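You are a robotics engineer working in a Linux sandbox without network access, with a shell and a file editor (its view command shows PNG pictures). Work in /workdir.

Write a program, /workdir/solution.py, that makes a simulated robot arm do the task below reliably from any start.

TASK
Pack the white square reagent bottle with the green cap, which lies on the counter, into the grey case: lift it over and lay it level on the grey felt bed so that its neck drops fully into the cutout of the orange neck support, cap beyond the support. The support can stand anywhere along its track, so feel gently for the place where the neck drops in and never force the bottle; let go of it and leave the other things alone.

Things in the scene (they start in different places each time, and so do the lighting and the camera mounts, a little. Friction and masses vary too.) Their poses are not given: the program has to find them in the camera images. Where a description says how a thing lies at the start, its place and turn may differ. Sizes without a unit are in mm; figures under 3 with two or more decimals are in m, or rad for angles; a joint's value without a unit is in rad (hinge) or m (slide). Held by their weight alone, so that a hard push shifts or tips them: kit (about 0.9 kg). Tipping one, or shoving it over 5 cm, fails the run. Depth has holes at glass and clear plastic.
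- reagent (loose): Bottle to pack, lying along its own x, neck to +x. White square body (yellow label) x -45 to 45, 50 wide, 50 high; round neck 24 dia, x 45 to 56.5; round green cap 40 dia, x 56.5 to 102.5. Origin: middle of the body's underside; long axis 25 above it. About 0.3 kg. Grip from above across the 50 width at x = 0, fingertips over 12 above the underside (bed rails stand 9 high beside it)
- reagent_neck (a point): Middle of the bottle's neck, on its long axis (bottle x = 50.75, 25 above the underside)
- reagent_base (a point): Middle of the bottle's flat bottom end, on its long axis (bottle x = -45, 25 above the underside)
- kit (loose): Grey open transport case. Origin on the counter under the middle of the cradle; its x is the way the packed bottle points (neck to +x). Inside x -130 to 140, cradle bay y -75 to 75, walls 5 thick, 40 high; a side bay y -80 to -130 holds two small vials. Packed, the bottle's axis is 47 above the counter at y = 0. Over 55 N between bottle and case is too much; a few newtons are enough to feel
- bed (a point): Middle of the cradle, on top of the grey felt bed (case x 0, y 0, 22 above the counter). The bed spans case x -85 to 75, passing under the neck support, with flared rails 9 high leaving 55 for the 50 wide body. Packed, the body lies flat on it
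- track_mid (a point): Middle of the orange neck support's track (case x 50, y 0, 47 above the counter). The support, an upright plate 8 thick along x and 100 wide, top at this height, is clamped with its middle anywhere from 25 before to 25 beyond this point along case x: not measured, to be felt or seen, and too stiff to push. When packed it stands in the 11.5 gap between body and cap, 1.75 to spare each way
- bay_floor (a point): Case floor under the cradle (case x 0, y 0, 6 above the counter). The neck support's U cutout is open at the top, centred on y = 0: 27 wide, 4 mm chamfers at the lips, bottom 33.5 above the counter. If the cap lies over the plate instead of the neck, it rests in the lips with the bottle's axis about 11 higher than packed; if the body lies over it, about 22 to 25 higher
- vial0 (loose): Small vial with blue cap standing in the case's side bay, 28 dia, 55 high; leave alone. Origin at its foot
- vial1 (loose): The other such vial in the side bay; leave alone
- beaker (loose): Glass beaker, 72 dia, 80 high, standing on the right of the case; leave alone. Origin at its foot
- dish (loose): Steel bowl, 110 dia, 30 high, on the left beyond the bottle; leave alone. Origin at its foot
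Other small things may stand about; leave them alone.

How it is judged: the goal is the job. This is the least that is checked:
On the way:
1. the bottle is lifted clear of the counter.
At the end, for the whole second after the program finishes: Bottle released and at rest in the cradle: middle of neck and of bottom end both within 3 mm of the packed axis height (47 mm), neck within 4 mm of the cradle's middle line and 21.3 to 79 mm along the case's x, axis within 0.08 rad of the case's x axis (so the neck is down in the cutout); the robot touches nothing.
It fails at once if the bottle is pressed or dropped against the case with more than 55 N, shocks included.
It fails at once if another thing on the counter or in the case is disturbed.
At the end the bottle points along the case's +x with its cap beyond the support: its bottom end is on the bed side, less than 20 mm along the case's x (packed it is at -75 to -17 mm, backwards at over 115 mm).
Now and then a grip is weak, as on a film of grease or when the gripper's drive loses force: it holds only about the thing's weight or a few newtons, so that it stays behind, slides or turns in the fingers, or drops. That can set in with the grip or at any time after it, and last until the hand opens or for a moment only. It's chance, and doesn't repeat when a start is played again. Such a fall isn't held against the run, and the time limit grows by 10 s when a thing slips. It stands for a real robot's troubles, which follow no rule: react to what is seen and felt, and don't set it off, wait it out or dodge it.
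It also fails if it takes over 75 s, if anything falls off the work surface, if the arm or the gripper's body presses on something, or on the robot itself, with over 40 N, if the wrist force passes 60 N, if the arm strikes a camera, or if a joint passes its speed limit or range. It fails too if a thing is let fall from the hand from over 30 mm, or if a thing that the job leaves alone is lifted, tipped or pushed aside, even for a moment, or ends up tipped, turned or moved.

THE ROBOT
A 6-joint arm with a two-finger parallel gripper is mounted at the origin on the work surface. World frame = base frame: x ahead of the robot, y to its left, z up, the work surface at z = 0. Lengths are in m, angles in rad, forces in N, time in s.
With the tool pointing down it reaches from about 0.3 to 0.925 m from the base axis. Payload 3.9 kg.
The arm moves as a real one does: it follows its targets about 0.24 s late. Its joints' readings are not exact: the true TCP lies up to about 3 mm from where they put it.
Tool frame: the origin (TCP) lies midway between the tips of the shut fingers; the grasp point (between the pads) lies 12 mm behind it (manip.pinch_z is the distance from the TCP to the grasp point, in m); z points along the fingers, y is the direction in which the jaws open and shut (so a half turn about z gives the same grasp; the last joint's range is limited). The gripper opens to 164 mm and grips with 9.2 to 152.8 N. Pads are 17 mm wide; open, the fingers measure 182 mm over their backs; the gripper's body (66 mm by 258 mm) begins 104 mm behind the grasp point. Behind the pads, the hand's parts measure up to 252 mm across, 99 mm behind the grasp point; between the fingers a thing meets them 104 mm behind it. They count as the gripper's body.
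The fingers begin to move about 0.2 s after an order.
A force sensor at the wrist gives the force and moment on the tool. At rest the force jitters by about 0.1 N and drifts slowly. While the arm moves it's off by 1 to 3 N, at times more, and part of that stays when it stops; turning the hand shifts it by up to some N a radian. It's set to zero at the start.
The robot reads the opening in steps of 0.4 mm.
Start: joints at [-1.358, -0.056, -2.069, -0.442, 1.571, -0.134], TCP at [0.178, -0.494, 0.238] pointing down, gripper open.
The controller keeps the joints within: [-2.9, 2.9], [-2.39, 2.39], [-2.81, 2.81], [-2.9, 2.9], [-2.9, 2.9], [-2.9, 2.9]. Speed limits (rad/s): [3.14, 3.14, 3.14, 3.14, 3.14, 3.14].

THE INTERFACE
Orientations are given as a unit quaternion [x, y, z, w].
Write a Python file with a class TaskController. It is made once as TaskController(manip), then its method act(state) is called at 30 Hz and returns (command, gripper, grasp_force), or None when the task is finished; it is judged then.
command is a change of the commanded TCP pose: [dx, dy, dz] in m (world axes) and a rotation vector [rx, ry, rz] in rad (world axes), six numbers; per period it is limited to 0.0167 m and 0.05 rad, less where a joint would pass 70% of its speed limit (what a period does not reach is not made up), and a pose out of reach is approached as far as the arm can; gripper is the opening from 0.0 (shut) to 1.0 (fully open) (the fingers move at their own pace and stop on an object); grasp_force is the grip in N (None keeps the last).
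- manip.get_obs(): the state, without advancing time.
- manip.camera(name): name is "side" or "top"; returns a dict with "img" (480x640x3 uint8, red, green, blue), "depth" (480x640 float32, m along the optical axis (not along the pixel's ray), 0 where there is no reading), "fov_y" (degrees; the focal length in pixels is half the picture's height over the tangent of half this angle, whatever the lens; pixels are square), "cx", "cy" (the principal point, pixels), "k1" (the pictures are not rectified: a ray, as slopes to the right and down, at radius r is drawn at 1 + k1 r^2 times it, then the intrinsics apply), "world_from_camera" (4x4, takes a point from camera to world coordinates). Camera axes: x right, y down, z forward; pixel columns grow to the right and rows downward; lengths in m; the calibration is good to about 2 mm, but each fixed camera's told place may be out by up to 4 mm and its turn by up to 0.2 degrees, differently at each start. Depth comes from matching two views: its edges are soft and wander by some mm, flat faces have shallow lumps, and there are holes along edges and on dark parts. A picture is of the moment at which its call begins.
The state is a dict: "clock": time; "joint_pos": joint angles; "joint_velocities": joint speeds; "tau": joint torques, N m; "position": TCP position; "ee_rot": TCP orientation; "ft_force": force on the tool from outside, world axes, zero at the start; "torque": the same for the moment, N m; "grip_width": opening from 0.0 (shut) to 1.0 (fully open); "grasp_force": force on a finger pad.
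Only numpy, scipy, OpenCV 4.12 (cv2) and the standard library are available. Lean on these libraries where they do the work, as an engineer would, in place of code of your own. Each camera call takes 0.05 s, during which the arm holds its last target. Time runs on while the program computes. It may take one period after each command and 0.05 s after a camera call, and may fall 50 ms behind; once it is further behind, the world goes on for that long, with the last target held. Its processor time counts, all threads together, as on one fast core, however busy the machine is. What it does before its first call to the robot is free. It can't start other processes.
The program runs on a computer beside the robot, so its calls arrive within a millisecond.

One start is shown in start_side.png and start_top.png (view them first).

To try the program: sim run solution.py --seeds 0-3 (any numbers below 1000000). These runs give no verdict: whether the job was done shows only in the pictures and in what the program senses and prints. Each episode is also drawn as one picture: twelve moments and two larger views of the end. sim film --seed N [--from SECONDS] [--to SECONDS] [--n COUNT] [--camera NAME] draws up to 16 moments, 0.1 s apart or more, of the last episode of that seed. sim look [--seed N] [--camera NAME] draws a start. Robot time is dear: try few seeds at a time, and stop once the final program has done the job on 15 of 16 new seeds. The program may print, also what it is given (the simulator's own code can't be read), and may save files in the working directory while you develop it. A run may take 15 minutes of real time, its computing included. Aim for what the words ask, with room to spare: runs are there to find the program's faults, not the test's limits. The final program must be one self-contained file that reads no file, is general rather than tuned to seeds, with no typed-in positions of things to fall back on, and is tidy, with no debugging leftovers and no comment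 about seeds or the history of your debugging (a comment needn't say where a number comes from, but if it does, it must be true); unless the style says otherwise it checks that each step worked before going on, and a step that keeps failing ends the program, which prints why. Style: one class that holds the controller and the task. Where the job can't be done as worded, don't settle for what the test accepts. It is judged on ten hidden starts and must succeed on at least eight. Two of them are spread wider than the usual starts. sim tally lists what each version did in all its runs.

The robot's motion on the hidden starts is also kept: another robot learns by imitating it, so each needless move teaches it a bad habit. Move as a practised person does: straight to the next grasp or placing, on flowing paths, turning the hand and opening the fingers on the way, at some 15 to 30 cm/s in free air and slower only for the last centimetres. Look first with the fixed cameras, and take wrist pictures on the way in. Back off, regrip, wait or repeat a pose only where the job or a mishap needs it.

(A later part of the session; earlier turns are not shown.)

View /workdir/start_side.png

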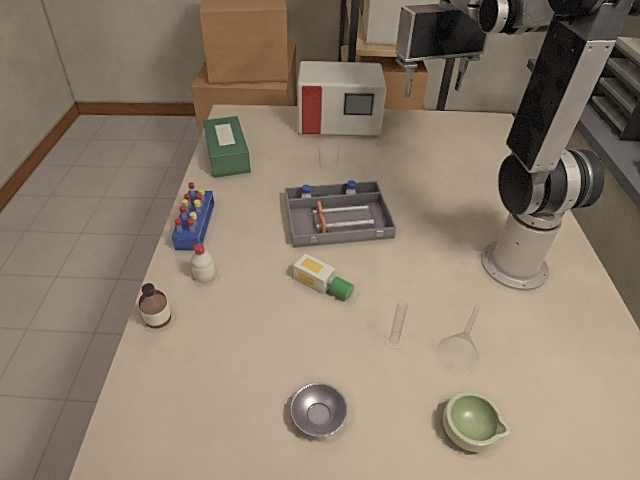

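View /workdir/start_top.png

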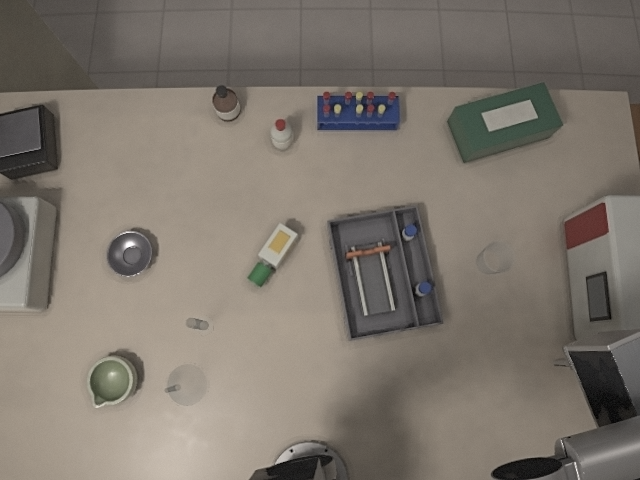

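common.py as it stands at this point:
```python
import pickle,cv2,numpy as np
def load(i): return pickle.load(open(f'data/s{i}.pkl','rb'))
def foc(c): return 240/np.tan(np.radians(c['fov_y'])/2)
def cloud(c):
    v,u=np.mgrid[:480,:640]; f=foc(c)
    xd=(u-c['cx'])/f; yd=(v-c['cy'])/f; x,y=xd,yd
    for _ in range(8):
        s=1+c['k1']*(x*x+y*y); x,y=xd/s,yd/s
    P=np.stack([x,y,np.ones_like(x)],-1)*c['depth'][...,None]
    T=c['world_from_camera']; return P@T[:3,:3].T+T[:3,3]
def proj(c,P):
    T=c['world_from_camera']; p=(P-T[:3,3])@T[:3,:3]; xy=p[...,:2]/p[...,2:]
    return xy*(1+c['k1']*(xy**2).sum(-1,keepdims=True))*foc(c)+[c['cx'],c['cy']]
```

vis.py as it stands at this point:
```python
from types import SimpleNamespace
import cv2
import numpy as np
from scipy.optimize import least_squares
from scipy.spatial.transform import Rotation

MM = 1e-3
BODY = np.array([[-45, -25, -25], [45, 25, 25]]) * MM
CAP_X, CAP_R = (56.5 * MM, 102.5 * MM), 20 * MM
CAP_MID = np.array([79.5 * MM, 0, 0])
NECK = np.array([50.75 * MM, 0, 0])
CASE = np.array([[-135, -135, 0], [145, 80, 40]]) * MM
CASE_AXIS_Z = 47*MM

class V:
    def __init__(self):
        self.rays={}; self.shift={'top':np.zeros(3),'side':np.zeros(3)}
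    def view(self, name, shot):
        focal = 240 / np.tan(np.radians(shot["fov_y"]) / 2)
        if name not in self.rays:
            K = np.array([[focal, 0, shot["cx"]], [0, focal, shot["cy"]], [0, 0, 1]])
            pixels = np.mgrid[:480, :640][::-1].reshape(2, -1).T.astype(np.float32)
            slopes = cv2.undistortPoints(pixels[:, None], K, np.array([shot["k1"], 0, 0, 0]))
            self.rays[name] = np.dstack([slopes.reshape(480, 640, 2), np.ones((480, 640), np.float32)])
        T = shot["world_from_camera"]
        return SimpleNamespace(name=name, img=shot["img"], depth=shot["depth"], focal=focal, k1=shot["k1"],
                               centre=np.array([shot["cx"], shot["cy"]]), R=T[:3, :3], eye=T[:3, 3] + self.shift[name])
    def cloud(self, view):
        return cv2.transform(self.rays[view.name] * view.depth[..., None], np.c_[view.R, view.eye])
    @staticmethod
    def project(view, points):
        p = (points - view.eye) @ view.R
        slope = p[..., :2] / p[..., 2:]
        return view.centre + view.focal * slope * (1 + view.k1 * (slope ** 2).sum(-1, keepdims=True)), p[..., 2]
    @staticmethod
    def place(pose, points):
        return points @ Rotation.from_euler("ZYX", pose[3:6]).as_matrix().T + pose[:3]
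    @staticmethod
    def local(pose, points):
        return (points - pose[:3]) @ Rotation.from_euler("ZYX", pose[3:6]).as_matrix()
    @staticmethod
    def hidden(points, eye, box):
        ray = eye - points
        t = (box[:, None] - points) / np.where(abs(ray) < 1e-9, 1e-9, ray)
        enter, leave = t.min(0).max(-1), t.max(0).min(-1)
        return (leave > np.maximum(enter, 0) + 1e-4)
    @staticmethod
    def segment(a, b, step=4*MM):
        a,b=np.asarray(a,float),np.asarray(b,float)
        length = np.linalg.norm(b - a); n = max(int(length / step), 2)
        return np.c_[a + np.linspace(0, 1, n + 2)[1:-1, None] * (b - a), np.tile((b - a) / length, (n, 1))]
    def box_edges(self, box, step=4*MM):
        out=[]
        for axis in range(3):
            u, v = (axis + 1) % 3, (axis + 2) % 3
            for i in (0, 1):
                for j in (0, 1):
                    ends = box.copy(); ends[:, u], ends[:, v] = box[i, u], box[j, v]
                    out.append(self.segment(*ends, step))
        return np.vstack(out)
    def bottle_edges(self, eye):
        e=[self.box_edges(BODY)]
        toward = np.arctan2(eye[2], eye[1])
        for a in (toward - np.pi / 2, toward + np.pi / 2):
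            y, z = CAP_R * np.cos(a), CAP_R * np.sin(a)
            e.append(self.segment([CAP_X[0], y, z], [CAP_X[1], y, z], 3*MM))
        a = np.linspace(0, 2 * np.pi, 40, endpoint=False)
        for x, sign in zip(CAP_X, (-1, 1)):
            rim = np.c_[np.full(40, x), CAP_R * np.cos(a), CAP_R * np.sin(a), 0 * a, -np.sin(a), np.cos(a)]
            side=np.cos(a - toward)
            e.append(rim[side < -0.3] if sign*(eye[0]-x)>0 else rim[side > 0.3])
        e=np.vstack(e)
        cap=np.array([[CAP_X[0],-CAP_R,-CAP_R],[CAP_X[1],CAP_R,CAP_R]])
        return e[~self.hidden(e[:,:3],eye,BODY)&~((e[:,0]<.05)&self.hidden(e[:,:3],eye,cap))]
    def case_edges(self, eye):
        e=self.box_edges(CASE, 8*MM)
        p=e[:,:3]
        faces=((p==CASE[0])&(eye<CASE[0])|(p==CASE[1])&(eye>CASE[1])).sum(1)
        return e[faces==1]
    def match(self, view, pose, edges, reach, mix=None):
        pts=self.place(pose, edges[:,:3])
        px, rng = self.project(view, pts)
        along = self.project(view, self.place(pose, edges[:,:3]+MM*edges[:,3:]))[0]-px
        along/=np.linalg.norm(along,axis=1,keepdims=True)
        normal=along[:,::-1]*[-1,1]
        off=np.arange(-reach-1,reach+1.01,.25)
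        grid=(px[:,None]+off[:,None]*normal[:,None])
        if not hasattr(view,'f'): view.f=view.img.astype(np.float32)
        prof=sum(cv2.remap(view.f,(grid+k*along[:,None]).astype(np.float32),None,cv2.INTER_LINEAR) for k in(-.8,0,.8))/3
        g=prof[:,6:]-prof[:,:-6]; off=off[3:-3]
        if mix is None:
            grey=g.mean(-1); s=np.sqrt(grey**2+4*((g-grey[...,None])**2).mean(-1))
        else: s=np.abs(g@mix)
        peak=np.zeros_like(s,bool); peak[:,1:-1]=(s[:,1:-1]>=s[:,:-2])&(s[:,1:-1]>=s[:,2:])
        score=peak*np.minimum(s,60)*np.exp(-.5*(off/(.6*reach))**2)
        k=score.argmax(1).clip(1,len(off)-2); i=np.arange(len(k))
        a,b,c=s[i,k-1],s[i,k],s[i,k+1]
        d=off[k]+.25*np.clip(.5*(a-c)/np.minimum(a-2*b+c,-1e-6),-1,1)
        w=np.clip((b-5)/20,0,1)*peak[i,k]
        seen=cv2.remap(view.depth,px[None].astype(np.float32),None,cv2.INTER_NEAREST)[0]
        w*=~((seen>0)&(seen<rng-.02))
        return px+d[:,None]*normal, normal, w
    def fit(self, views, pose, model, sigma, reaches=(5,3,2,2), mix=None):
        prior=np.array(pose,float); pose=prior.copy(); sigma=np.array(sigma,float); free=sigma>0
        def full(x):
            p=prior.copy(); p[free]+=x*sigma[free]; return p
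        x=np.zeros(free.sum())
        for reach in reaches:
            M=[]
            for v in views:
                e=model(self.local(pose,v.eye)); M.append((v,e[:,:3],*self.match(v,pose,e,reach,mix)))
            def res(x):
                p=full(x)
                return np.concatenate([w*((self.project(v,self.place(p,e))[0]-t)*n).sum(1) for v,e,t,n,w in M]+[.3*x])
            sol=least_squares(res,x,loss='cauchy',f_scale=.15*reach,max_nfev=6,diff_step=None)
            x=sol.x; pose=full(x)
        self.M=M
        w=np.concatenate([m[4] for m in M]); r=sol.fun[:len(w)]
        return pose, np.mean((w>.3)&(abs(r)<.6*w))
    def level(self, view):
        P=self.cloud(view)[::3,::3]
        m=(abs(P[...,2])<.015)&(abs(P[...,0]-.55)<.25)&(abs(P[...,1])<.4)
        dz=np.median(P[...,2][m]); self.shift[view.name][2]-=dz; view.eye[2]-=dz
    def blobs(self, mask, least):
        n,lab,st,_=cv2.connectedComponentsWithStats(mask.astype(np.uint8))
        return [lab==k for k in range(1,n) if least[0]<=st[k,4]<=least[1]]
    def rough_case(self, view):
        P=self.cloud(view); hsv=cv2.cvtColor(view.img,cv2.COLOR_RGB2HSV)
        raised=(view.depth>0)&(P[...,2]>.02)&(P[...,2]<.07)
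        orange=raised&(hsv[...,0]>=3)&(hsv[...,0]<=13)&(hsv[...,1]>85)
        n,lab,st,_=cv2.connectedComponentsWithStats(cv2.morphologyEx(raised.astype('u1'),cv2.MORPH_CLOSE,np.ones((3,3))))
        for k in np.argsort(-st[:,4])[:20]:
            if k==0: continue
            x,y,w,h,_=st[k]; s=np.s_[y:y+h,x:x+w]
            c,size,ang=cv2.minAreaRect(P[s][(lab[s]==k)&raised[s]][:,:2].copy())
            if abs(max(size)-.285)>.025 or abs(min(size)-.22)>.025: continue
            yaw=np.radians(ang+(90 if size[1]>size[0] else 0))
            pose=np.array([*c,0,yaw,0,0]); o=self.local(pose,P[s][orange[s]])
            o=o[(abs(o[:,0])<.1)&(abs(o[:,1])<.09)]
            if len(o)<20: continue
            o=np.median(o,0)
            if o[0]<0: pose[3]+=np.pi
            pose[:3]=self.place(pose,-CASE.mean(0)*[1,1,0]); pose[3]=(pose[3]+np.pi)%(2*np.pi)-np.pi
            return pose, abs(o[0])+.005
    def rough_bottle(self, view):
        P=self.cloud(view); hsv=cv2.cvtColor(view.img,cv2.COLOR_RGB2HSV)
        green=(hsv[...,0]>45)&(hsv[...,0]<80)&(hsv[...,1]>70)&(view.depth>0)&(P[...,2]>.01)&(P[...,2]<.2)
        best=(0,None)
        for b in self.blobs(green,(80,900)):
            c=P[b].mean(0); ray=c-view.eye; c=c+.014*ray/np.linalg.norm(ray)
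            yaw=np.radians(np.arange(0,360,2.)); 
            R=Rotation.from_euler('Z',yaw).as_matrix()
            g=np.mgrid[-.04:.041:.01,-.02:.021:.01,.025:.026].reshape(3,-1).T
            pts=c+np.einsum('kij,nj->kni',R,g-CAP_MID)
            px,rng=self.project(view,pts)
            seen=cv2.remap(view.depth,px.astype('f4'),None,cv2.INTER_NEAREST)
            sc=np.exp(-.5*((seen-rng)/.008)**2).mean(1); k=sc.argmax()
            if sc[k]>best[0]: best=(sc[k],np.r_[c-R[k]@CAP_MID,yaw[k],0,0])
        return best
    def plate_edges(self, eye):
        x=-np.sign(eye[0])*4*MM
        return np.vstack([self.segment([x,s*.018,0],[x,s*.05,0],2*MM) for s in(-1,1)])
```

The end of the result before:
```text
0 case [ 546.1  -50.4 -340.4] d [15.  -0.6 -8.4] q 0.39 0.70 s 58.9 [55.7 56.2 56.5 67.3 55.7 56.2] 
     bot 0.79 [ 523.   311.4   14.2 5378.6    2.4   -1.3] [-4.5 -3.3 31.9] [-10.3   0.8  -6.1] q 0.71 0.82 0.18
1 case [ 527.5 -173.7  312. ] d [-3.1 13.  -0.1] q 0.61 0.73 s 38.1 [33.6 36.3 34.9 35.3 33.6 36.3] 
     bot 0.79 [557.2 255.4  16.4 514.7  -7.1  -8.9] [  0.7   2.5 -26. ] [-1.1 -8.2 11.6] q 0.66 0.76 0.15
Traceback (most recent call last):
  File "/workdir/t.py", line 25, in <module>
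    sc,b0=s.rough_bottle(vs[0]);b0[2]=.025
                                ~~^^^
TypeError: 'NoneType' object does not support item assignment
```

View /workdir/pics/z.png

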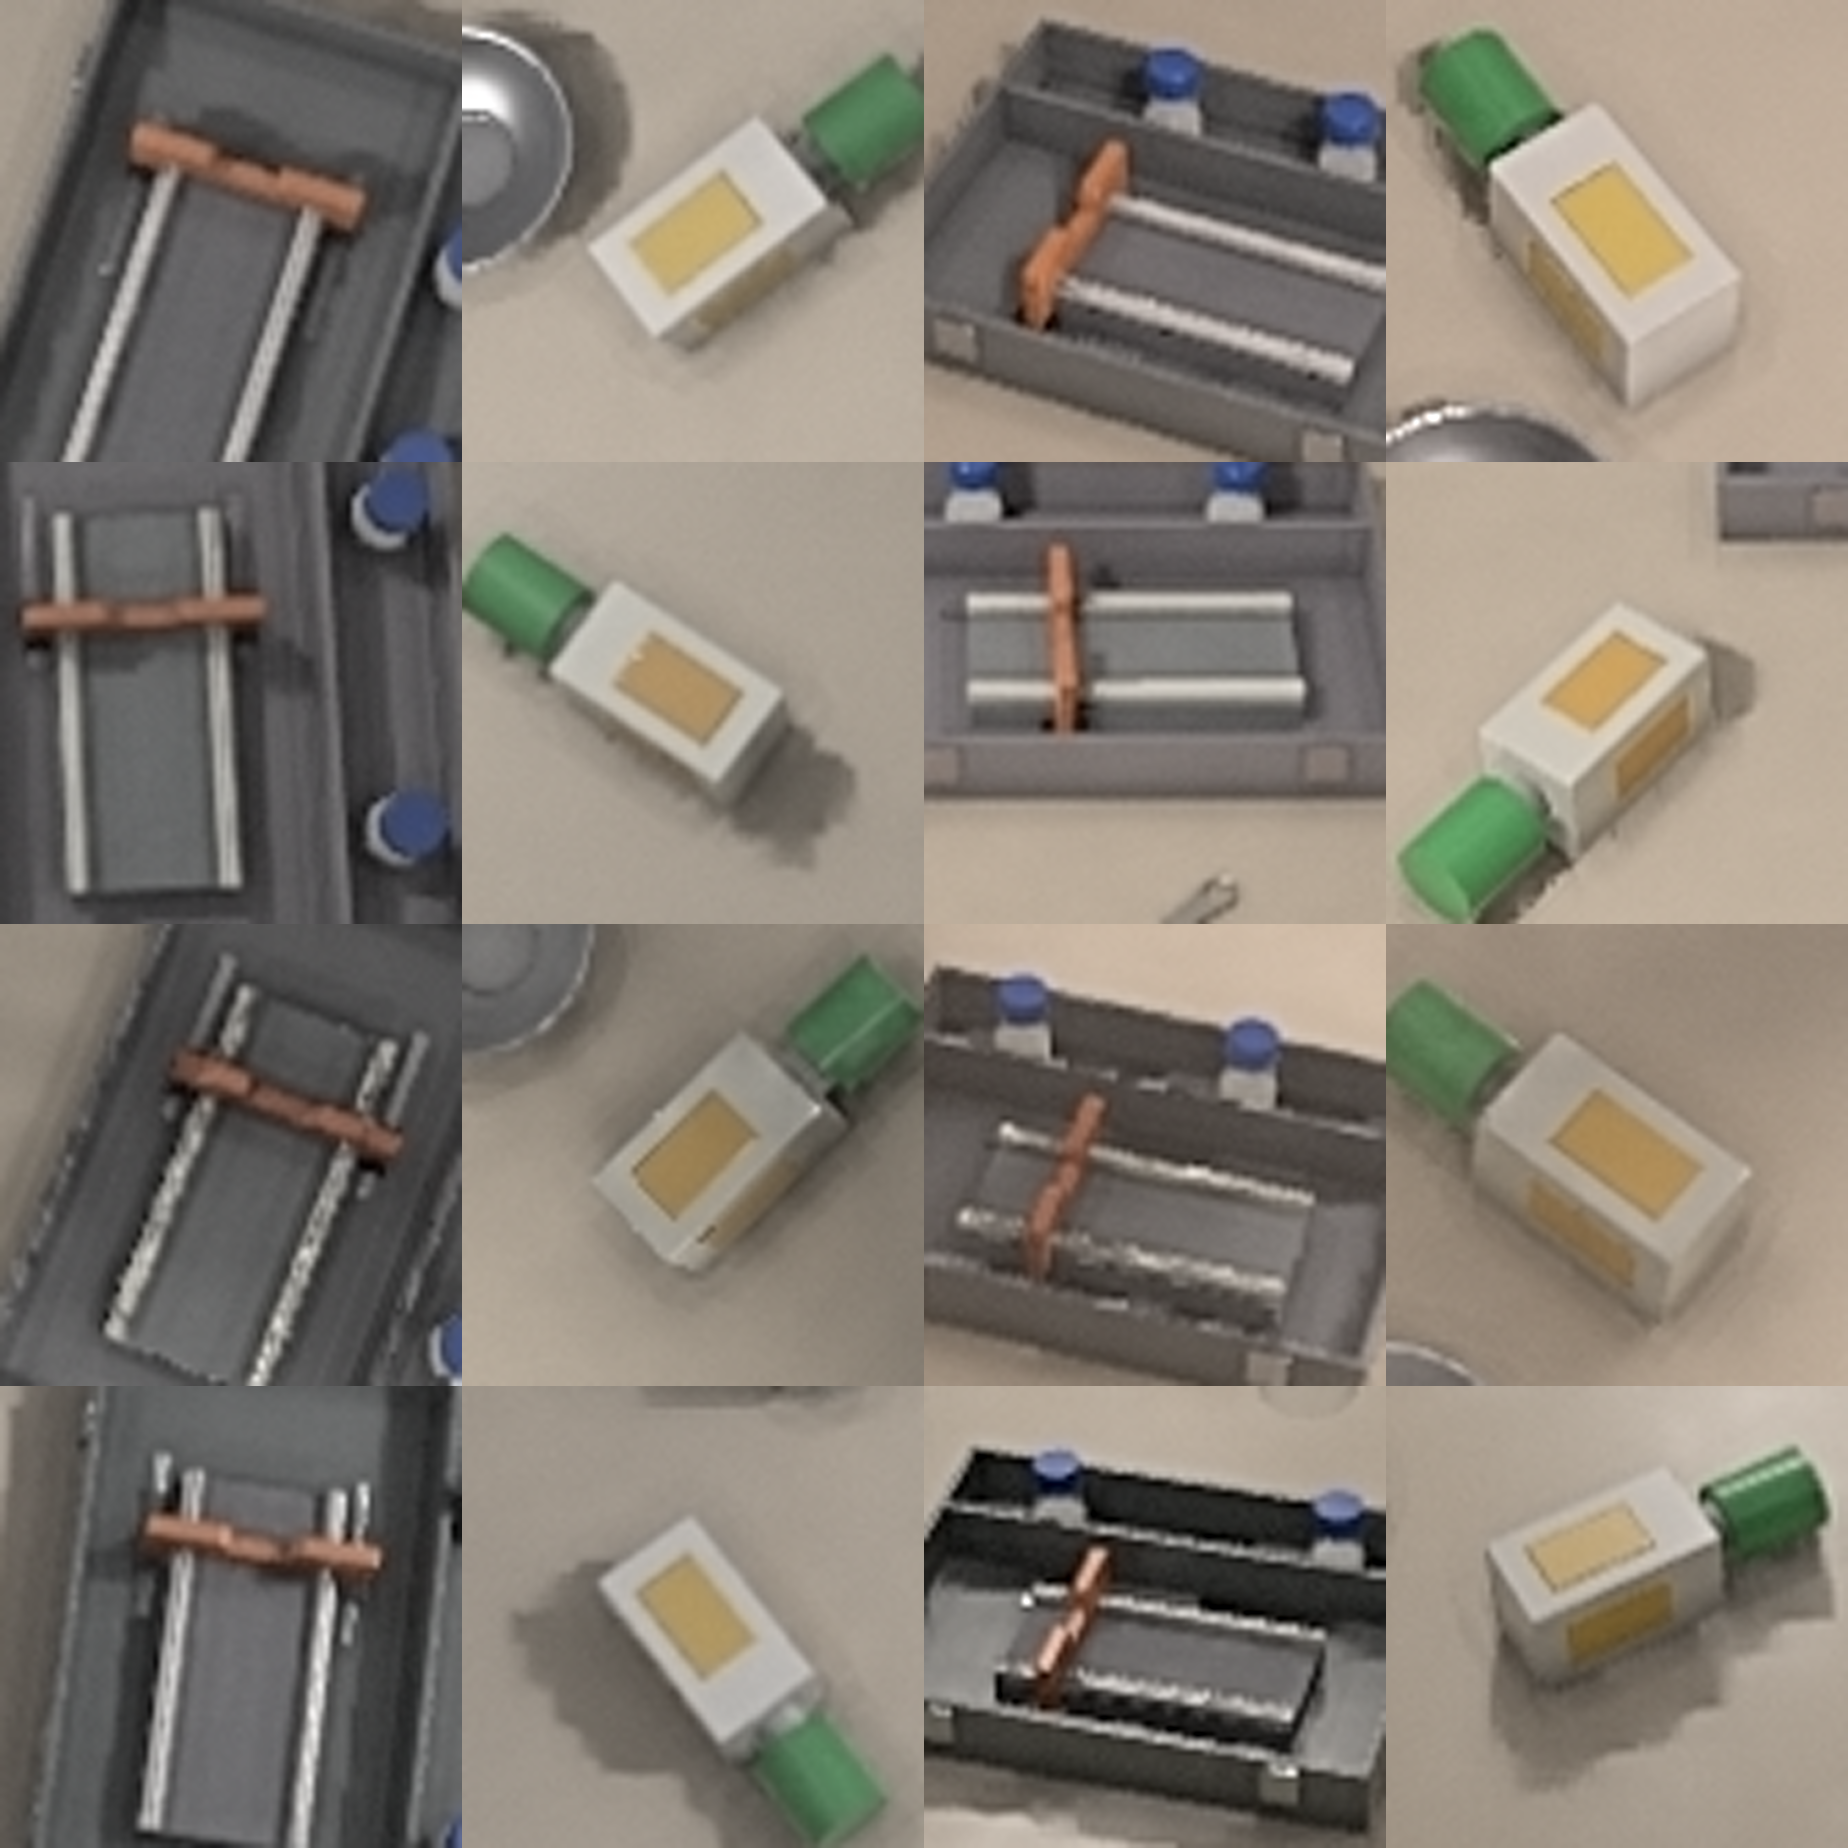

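```bash
cd /workdir; cat > t2.py <<'E'
from common import load
from vis import *
np.set_printoptions(precision=1,suppress=True,linewidth=200)
rows=[]
def draw(vs,M,c,pose):
    out=[]
    for v,e,t,n,w in M:
        u=t.mean(0).astype(int)-c; im=cv2.resize(v.img[u[1]:u[1]+2*c,u[0]:u[0]+2*c,::-1],(640,640),interpolation=cv2.INTER_CUBIC);k=320/c
        for p,ww,tt in zip(vs.project(v,vs.place(pose,e))[0],w,t): cv2.circle(im,tuple(((p-u+.5)*k).astype(int)),1,(0,0,255) if ww>.3 else(255,0,0),-1);cv2.circle(im,tuple(((tt-u+.5)*k).astype(int)),1,(0,255,0),-1)
        out.append(im)
    return out
for i in range(16):
    d=load(i);s=V();vs=[s.view(n,d[n][0]) for n in('top','side')]
    for v in vs:s.level(v)
    for v in vs:
        P=s.cloud(v);hsv=cv2.cvtColor(v.img,cv2.COLOR_RGB2HSV)
        m=(hsv[...,0]>40)&(hsv[...,0]<90)&(hsv[...,1]>50)&(P[...,2]>.01)&(P[...,2]<.06)&(P[...,1]>0)&(P[...,1]<.4)&(P[...,0]>.38)&(P[...,0]<.7)
        print(i,m.sum(),np.percentile(hsv[m],[10,50,90],axis=0).T.ravel(), end=' ')
    print(s.rough_bottle(vs[0])[0],s.rough_bottle(vs[1])[0])
    c0,s0=s.rough_case(vs[0])
    if i<3:
      r=[]
      for v in vs:
        c,q=s.fit([v],c0,s.case_edges,[.01,.01,0,.05,0,0],(6,4,2,2));r+=draw(s,s.M,85,c);print((c-c0)*1e3)
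      rows.append(np.hstack(r))
cv2.imwrite('pics/z.png',np.vstack(rows))
E
python3 t2.py
```

View /workdir/pics/z.png

```text
0 320 [ 53.   62.   64.   58.   78.5  86.   96.  117.  130. ] 0 380 [ 47.   59.   62.   74.   96.  105.   96.9 124.  139.1] 0.7927312346312713 0.7948366575880786
[ 5.4 -2.2  0.  -7.1  0.   0. ]
[-9.6 -1.6  0.   1.3  0.   0. ]
1 294 [ 53.  61.  63.  62.  79.  88.  87. 123. 132.] 1 442 [ 49.   59.   61.   68.   86.   95.  120.1 148.  167. ] 0.7931483423639779 0.9647399265861433
[1.7 7.8 0.  5.7 0.  0. ]
[ 4.8 -5.2  0.   5.9  0.   0. ]
2 295 [ 53.  61.  63.  56.  68.  79.  87. 114. 141.] 2 490 [ 48.   59.   62.   74.9  96.  106.  107.  131.  140.1] 0 0.9507376322985132
[-2.3  3.5  0.  -9.1  0.   0. ]
[-2.1  7.5  0.  -5.9  0.   0. ]
3 287 [ 55.   62.   63.   61.   78.   88.   94.  125.  145.4] 3 423 [ 50.2  60.   63.   70.   97.  109.  109.  149.  164. ] 0.8103257201089611 0.9392753311715202
4 322 [ 53.   61.   63.   57.   76.   83.   86.1 101.  110. ] 4 318 [ 45.  53.  57.  67.  81.  84. 106. 124. 133.] 0.8462408402632421 0.8976450515638038
5 323 [ 56.  64.  65.  56.  80.  88. 100. 116. 129.] 5 283 [ 51.   62.   64.   67.  100.  111.  116.2 143.  160. ] 0.8562699119660958 0.7886376597842463
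6 290 [ 52.9  60.   62.   55.   69.5  76.  102.  120.  131. ] 6 436 [ 48.   59.   61.   72.5  90.   99.  114.  145.  164. ] 0.607919387677828 0.9368688636313491
7 290 [ 56.   63.   65.   56.   72.   89.   79.  122.  153.1] 7 266 [ 51.   61.   64.   67.   89.  102.  102.  139.  156.5] 0.8645277279988668 0.5475351689168158
8 319 [ 55.  62.  64.  57.  75.  86. 102. 130. 147.] 8 259 [ 44.8  54.   57.   69.   81.   89.   96.  115.  146. ] 0.8562175393542091 0.8277993637124799
9 324 [ 51.   60.5  62.   54.   70.   83.   87.3 127.  158.7] 9 247 [ 46.  55.  58.  76.  86.  93. 119. 152. 161.] 0.7893134884534919 0.8120205688134031
10 218 [ 53.7  59.   60.   53.   59.   63.   92.7 119.  134. ] 10 224 [ 44.  53.  57.  63.  74.  79. 106. 130. 140.] 0 0.4939401296632288
11 313 [ 53.   61.   63.   56.   69.   83.   80.2 103.  115. ] 11 353 [ 44.  52.  55.  67.  76.  83. 101. 116. 128.] 0.7349826104899421 0.815316700461675
12 309 [ 57.   63.   65.   56.   81.   88.   91.8 124.  134. ] 12 263 [ 47.   58.   62.   59.   91.  108.8  67.   86.  119. ] 0.7445088235864691 0.9361418050265047
13 218 [ 55.  60.  62.  54.  62.  69.  93. 113. 129.] 13 400 [ 47.   60.   62.   70.   95.  104.  103.9 125.  139. ] 0 0.8641833944115963
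14 363 [ 52.  61.  63.  57.  76.  86.  80. 116. 133.] 14 389 [ 47.  58.  61.  74.  99. 115.  73. 120. 146.] 0.7488615802662666 0.6871505941135138
15 216 [ 53.  58.  59.  52.  58.  62.  94. 115. 126.] 15 319 [ 49.   58.   62.   72.8  92.  110.   67.   90.  120. ] 0 0.9127902725192838
```

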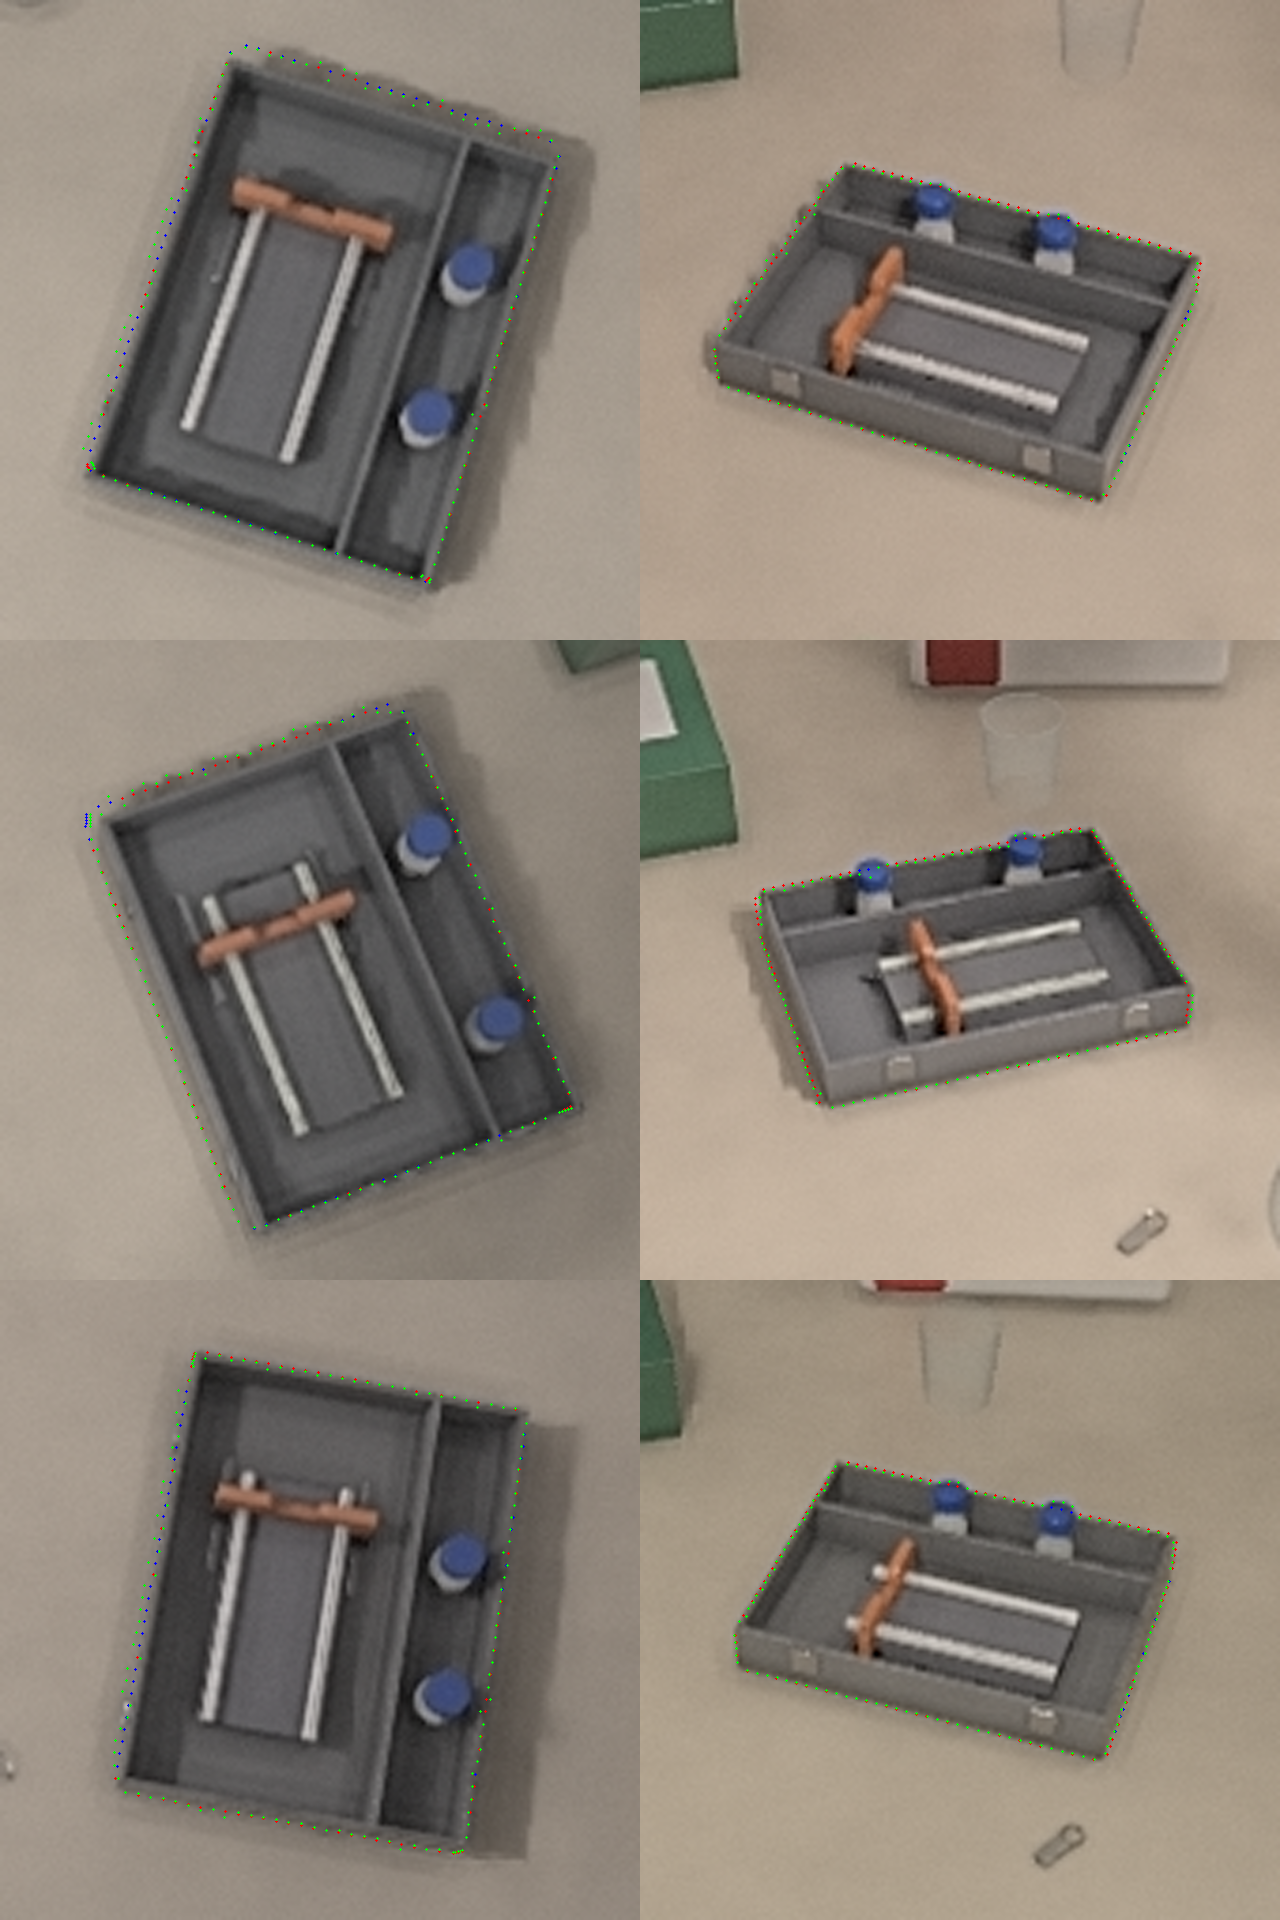

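```bash
cd /workdir; python3 - <<'E'
s=open('vis.py').read()
s=s.replace("""        off=np.arange(-reach-1,reach+1.01,.25)""","""        off=np.arange(-reach-3,reach+3.01,.25)""")
s=s.replace("""        g=prof[:,6:]-prof[:,:-6]; off=off[3:-3]
        if mix is None:""","""        g=prof[:,14:-8]-prof[:,8:-14]; off=off[11:-11]
        if isinstance(mix,tuple):
            y=gaussian_filter1d(prof@mix[0],3,axis=1)
            s=y[:,11:-11]-(y[:,22:]+y[:,:-22])/2
        elif mix is None:""")
s=s.replace("import cv2","import cv2\nfrom scipy.ndimage import gaussian_filter1d")
s=s.replace("(hsv[...,1]>70)","(hsv[...,1]>42)").replace("hsv[...,1]>85","hsv[...,1]>60")
s+='''
    def rails(self, eye):
        return np.vstack([self.segment([-.1,s*self.ry,self.rz],[-.012,s*self.ry,self.rz],3*MM) for s in(-1,1)])
    ry,rz=.032,-.018
    def plate_mid(self, eye):
        return np.vstack([self.segment([0,s*.015,-.008],[0,s*.046,-.008],2*MM) for s in(-1,1)])
'''
open('vis.py','w').write(s)
E
cat > t.py <<'E'
from common import load
from vis import *
np.set_printoptions(precision=1,suppress=True,linewidth=200)
L=(np.ones(3)/3,);O=(np.array([2.,-1,-1]),)
A=[];rows=[]
for i in range(16):
    d=load(i);s=V();vs=[s.view(n,d[n][0]) for n in('top','side')]
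    for v in vs:s.level(v)
    c0,s0=s.rough_case(vs[0]); p0=c0.copy();p0[:3]=s.place(c0,np.array([s0,0,.047]))
    cs,_=s.fit(vs[1:],c0,s.case_edges,[.01,.01,0,.05,0,0],(6,4,2,2))
    out=[];ps=[]
    for v in vs:
        p,q=s.fit([v],p0,s.plate_mid,[.01,.01,0,0,0,0],(7,3),O)
        p,q=s.fit([v],p,s.rails,[.01,.01,0,.1,0,0],(7,3,2),L)
        _,e,t,n,w=s.M[0]; r=((s.project(v,s.place(p,e))[0]-t)*n).sum(1); gap=np.median(r[:len(r)//2])-np.median(r[len(r)//2:])
        p,_=s.fit([v],p,s.plate_mid,[.01,.01,0,0,0,0],(3,2),O)
        xs=[s.local(p,s.fit([v],p,s.plate_edges,[.01,.01,0,0,0,0],(1.5,1.5),mix)[0][:3])[0]*1e3 for mix in(None,np.array([2,-1,-1.]),np.array([1.,0,0]))]
        # rail ends
        ends=lambda eye:np.array([[0,sg*.032+k,-.016,0,1,0] for sg in(-1,1) for k in(-.001,0,.001)])
        e0=p.copy();e0[:3]=s.place(p,np.array([-.085-s0,0,0]));e1,_=s.fit([v],e0,ends,[.01,.01,0,0,0,0],(6,2),np.ones(3)/3)
        out+=[gap*2.3,*xs,-s.local(p,e1[:3])[0]*1e3-85];ps.append(p)
        im=cv2.warpAffine(v.img[:,:,::-1],np.c_[np.eye(2)*7,200-7*s.project(v,p[:3])[0]],(400,400),flags=cv2.INTER_CUBIC)
        for q in s.project(v,s.place(p,np.vstack([s.box_edges(np.array([[-.004,-.05,0],[.004,.05,1e-5]]),.005),s.rails(0)])[:,:3]))[0]: cv2.circle(im,tuple(((q-s.project(v,p[:3])[0])*7+200.5).astype(int)),1,(255,0,0),-1)
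        rows.append(im)
    out+=[*(s.local(cs,ps[1][:3])[:2]*1e3),(ps[1][3]-cs[3])*1e3,(ps[0][3]-cs[3])*1e3,*((ps[0]-ps[1])[:2]*1e3)]
    print(i,np.array(out),round(cs[3],2));A.append(out)
A=np.array(A);print(A.mean(0),A.std(0))
for k in range(4):
    a=A[:,4]+(A[:,k] if k else 0);b=A[:,9]+(A[:,5+k] if k else 0);print(k,np.mean(a-b),np.std(a-b))
cv2.imwrite('pics/z.png',np.vstack([np.hstack(rows[k:k+4]) for k in(0,4,10,22)]))
E
python3 t.py
```

View /workdir/pics/z.png

```text
0 [ 0.4 -0.3  0.6 -0.2 66.4  0.2 -0.1  0.7 -0.1 67.5 66.8  2.3  1.1 -4.7  3.7  0.1] -0.34
1 [ 0.7 -0.5  0.7 -0.5 41.2 -0.   0.2 -0.7  0.1 39.1 36.1  2.7  9.2  3.9 -2.7  5.6] 0.31
2 [ 0.7 -0.8  0.2 -0.9 56.6  0.2 -0.5  0.7 -0.5 56.8 57.3  2.3 -2.5  1.1 -1.2 -5.7] -0.29
3 [-0.  -0.2  0.4 -0.2 31.2  0.   0.1 -1.5  0.  29.1 30.1  2.8  6.5 -1.4  2.5 -5.4] 0.06
4 [ 0.1 -1.2  0.1 -1.2 57.  -0.1 -1.   0.1 -1.  57.9 57.4  1.2  2.3 -2.3  0.1  2.5] -0.29
5 [ 0.5 -0.2  0.5 -0.3 29.   0.3 -0.6  0.8 -0.6 28.9 28.4  2.3 -6.  -5.4 -1.2 -2.8] -0.15
6 [ 0.1 -1.5 -0.1 -1.5 76.3 -1.  -0.9  0.6 -0.9 76.2 75.1  2.4 11.9 13.9 -1.1 -4.3] -0.09
7 [-0.  -0.8  0.5 -0.8 41.7  0.2 -0.6  0.8 -0.6 40.9 41.8  2.6  4.6  2.3  0.6 -4.5] -0.19
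8 [ 0.2 -0.4  0.6 -0.4 70.   0.1 -0.4 -1.8 -0.5 67.9 65.1  0.3  9.8 -1.2  2.1  0.1] 0.21
9 [ 0.3 -0.6  0.6 -0.8 61.8  0.1  0.5 -1.1  0.6 59.3 56.6  3.2  6.2 -1.3  4.4 -5.1] 0.2
10 [ 0.6 -0.3  0.7 -0.3 51.6  0.2 -0.3  1.4 -0.3 51.7 37.1  2.1 -2.4 -7.4  1.4 -5. ] -0.24
11 [ 0.9 -0.6  0.9 -0.6 32.8  0.  -0.5  0.7 -0.5 33.  33.4  2.3 30.8  2.3 -8.3 -2. ] -0.33
12 [ 0.5 -1.4 -0.4 -1.4 45.5 -0.4 -1.2  0.9 -1.2 44.3 48.4  0.4 -1.8 -4.3 -2.2 -0.9] -0.22
13 [ 0.6 -0.6  0.9 -0.7 29.2  0.1 -0.3  1.3 -0.4 29.4 29.2  2.3  3.2 -1.2  7.1  4.6] -0.16
14 [ 0.1 -0.6  0.6 -0.8 57.5 -0.7 -0.6 -1.  -0.6 55.8 55.  -0.   1.5 -1.8 -3.1  3.8] 0.26
15 [ 0.2 -1.4  0.1 -1.5 55.2 -0.7 -1.   0.5 -0.9 55.8 59.6  0.7  2.   8.6  2.9 -1.5] -0.32
[ 0.4 -0.7  0.4 -0.8 50.2 -0.1 -0.4  0.1 -0.4 49.6 48.6  1.9  4.8  0.1  0.3 -1.3] [ 0.3  0.4  0.3  0.4 14.5  0.4  0.4  1.   0.4 14.6 14.5  1.   8.2  5.2  3.5  3.6]
0 0.5776617373949424 1.153327634790823
1 0.29985397997493624 1.108896051244327
2 0.8658159578719431 2.0969579137493284
3 0.2654561269643767 1.0930310527977056
```

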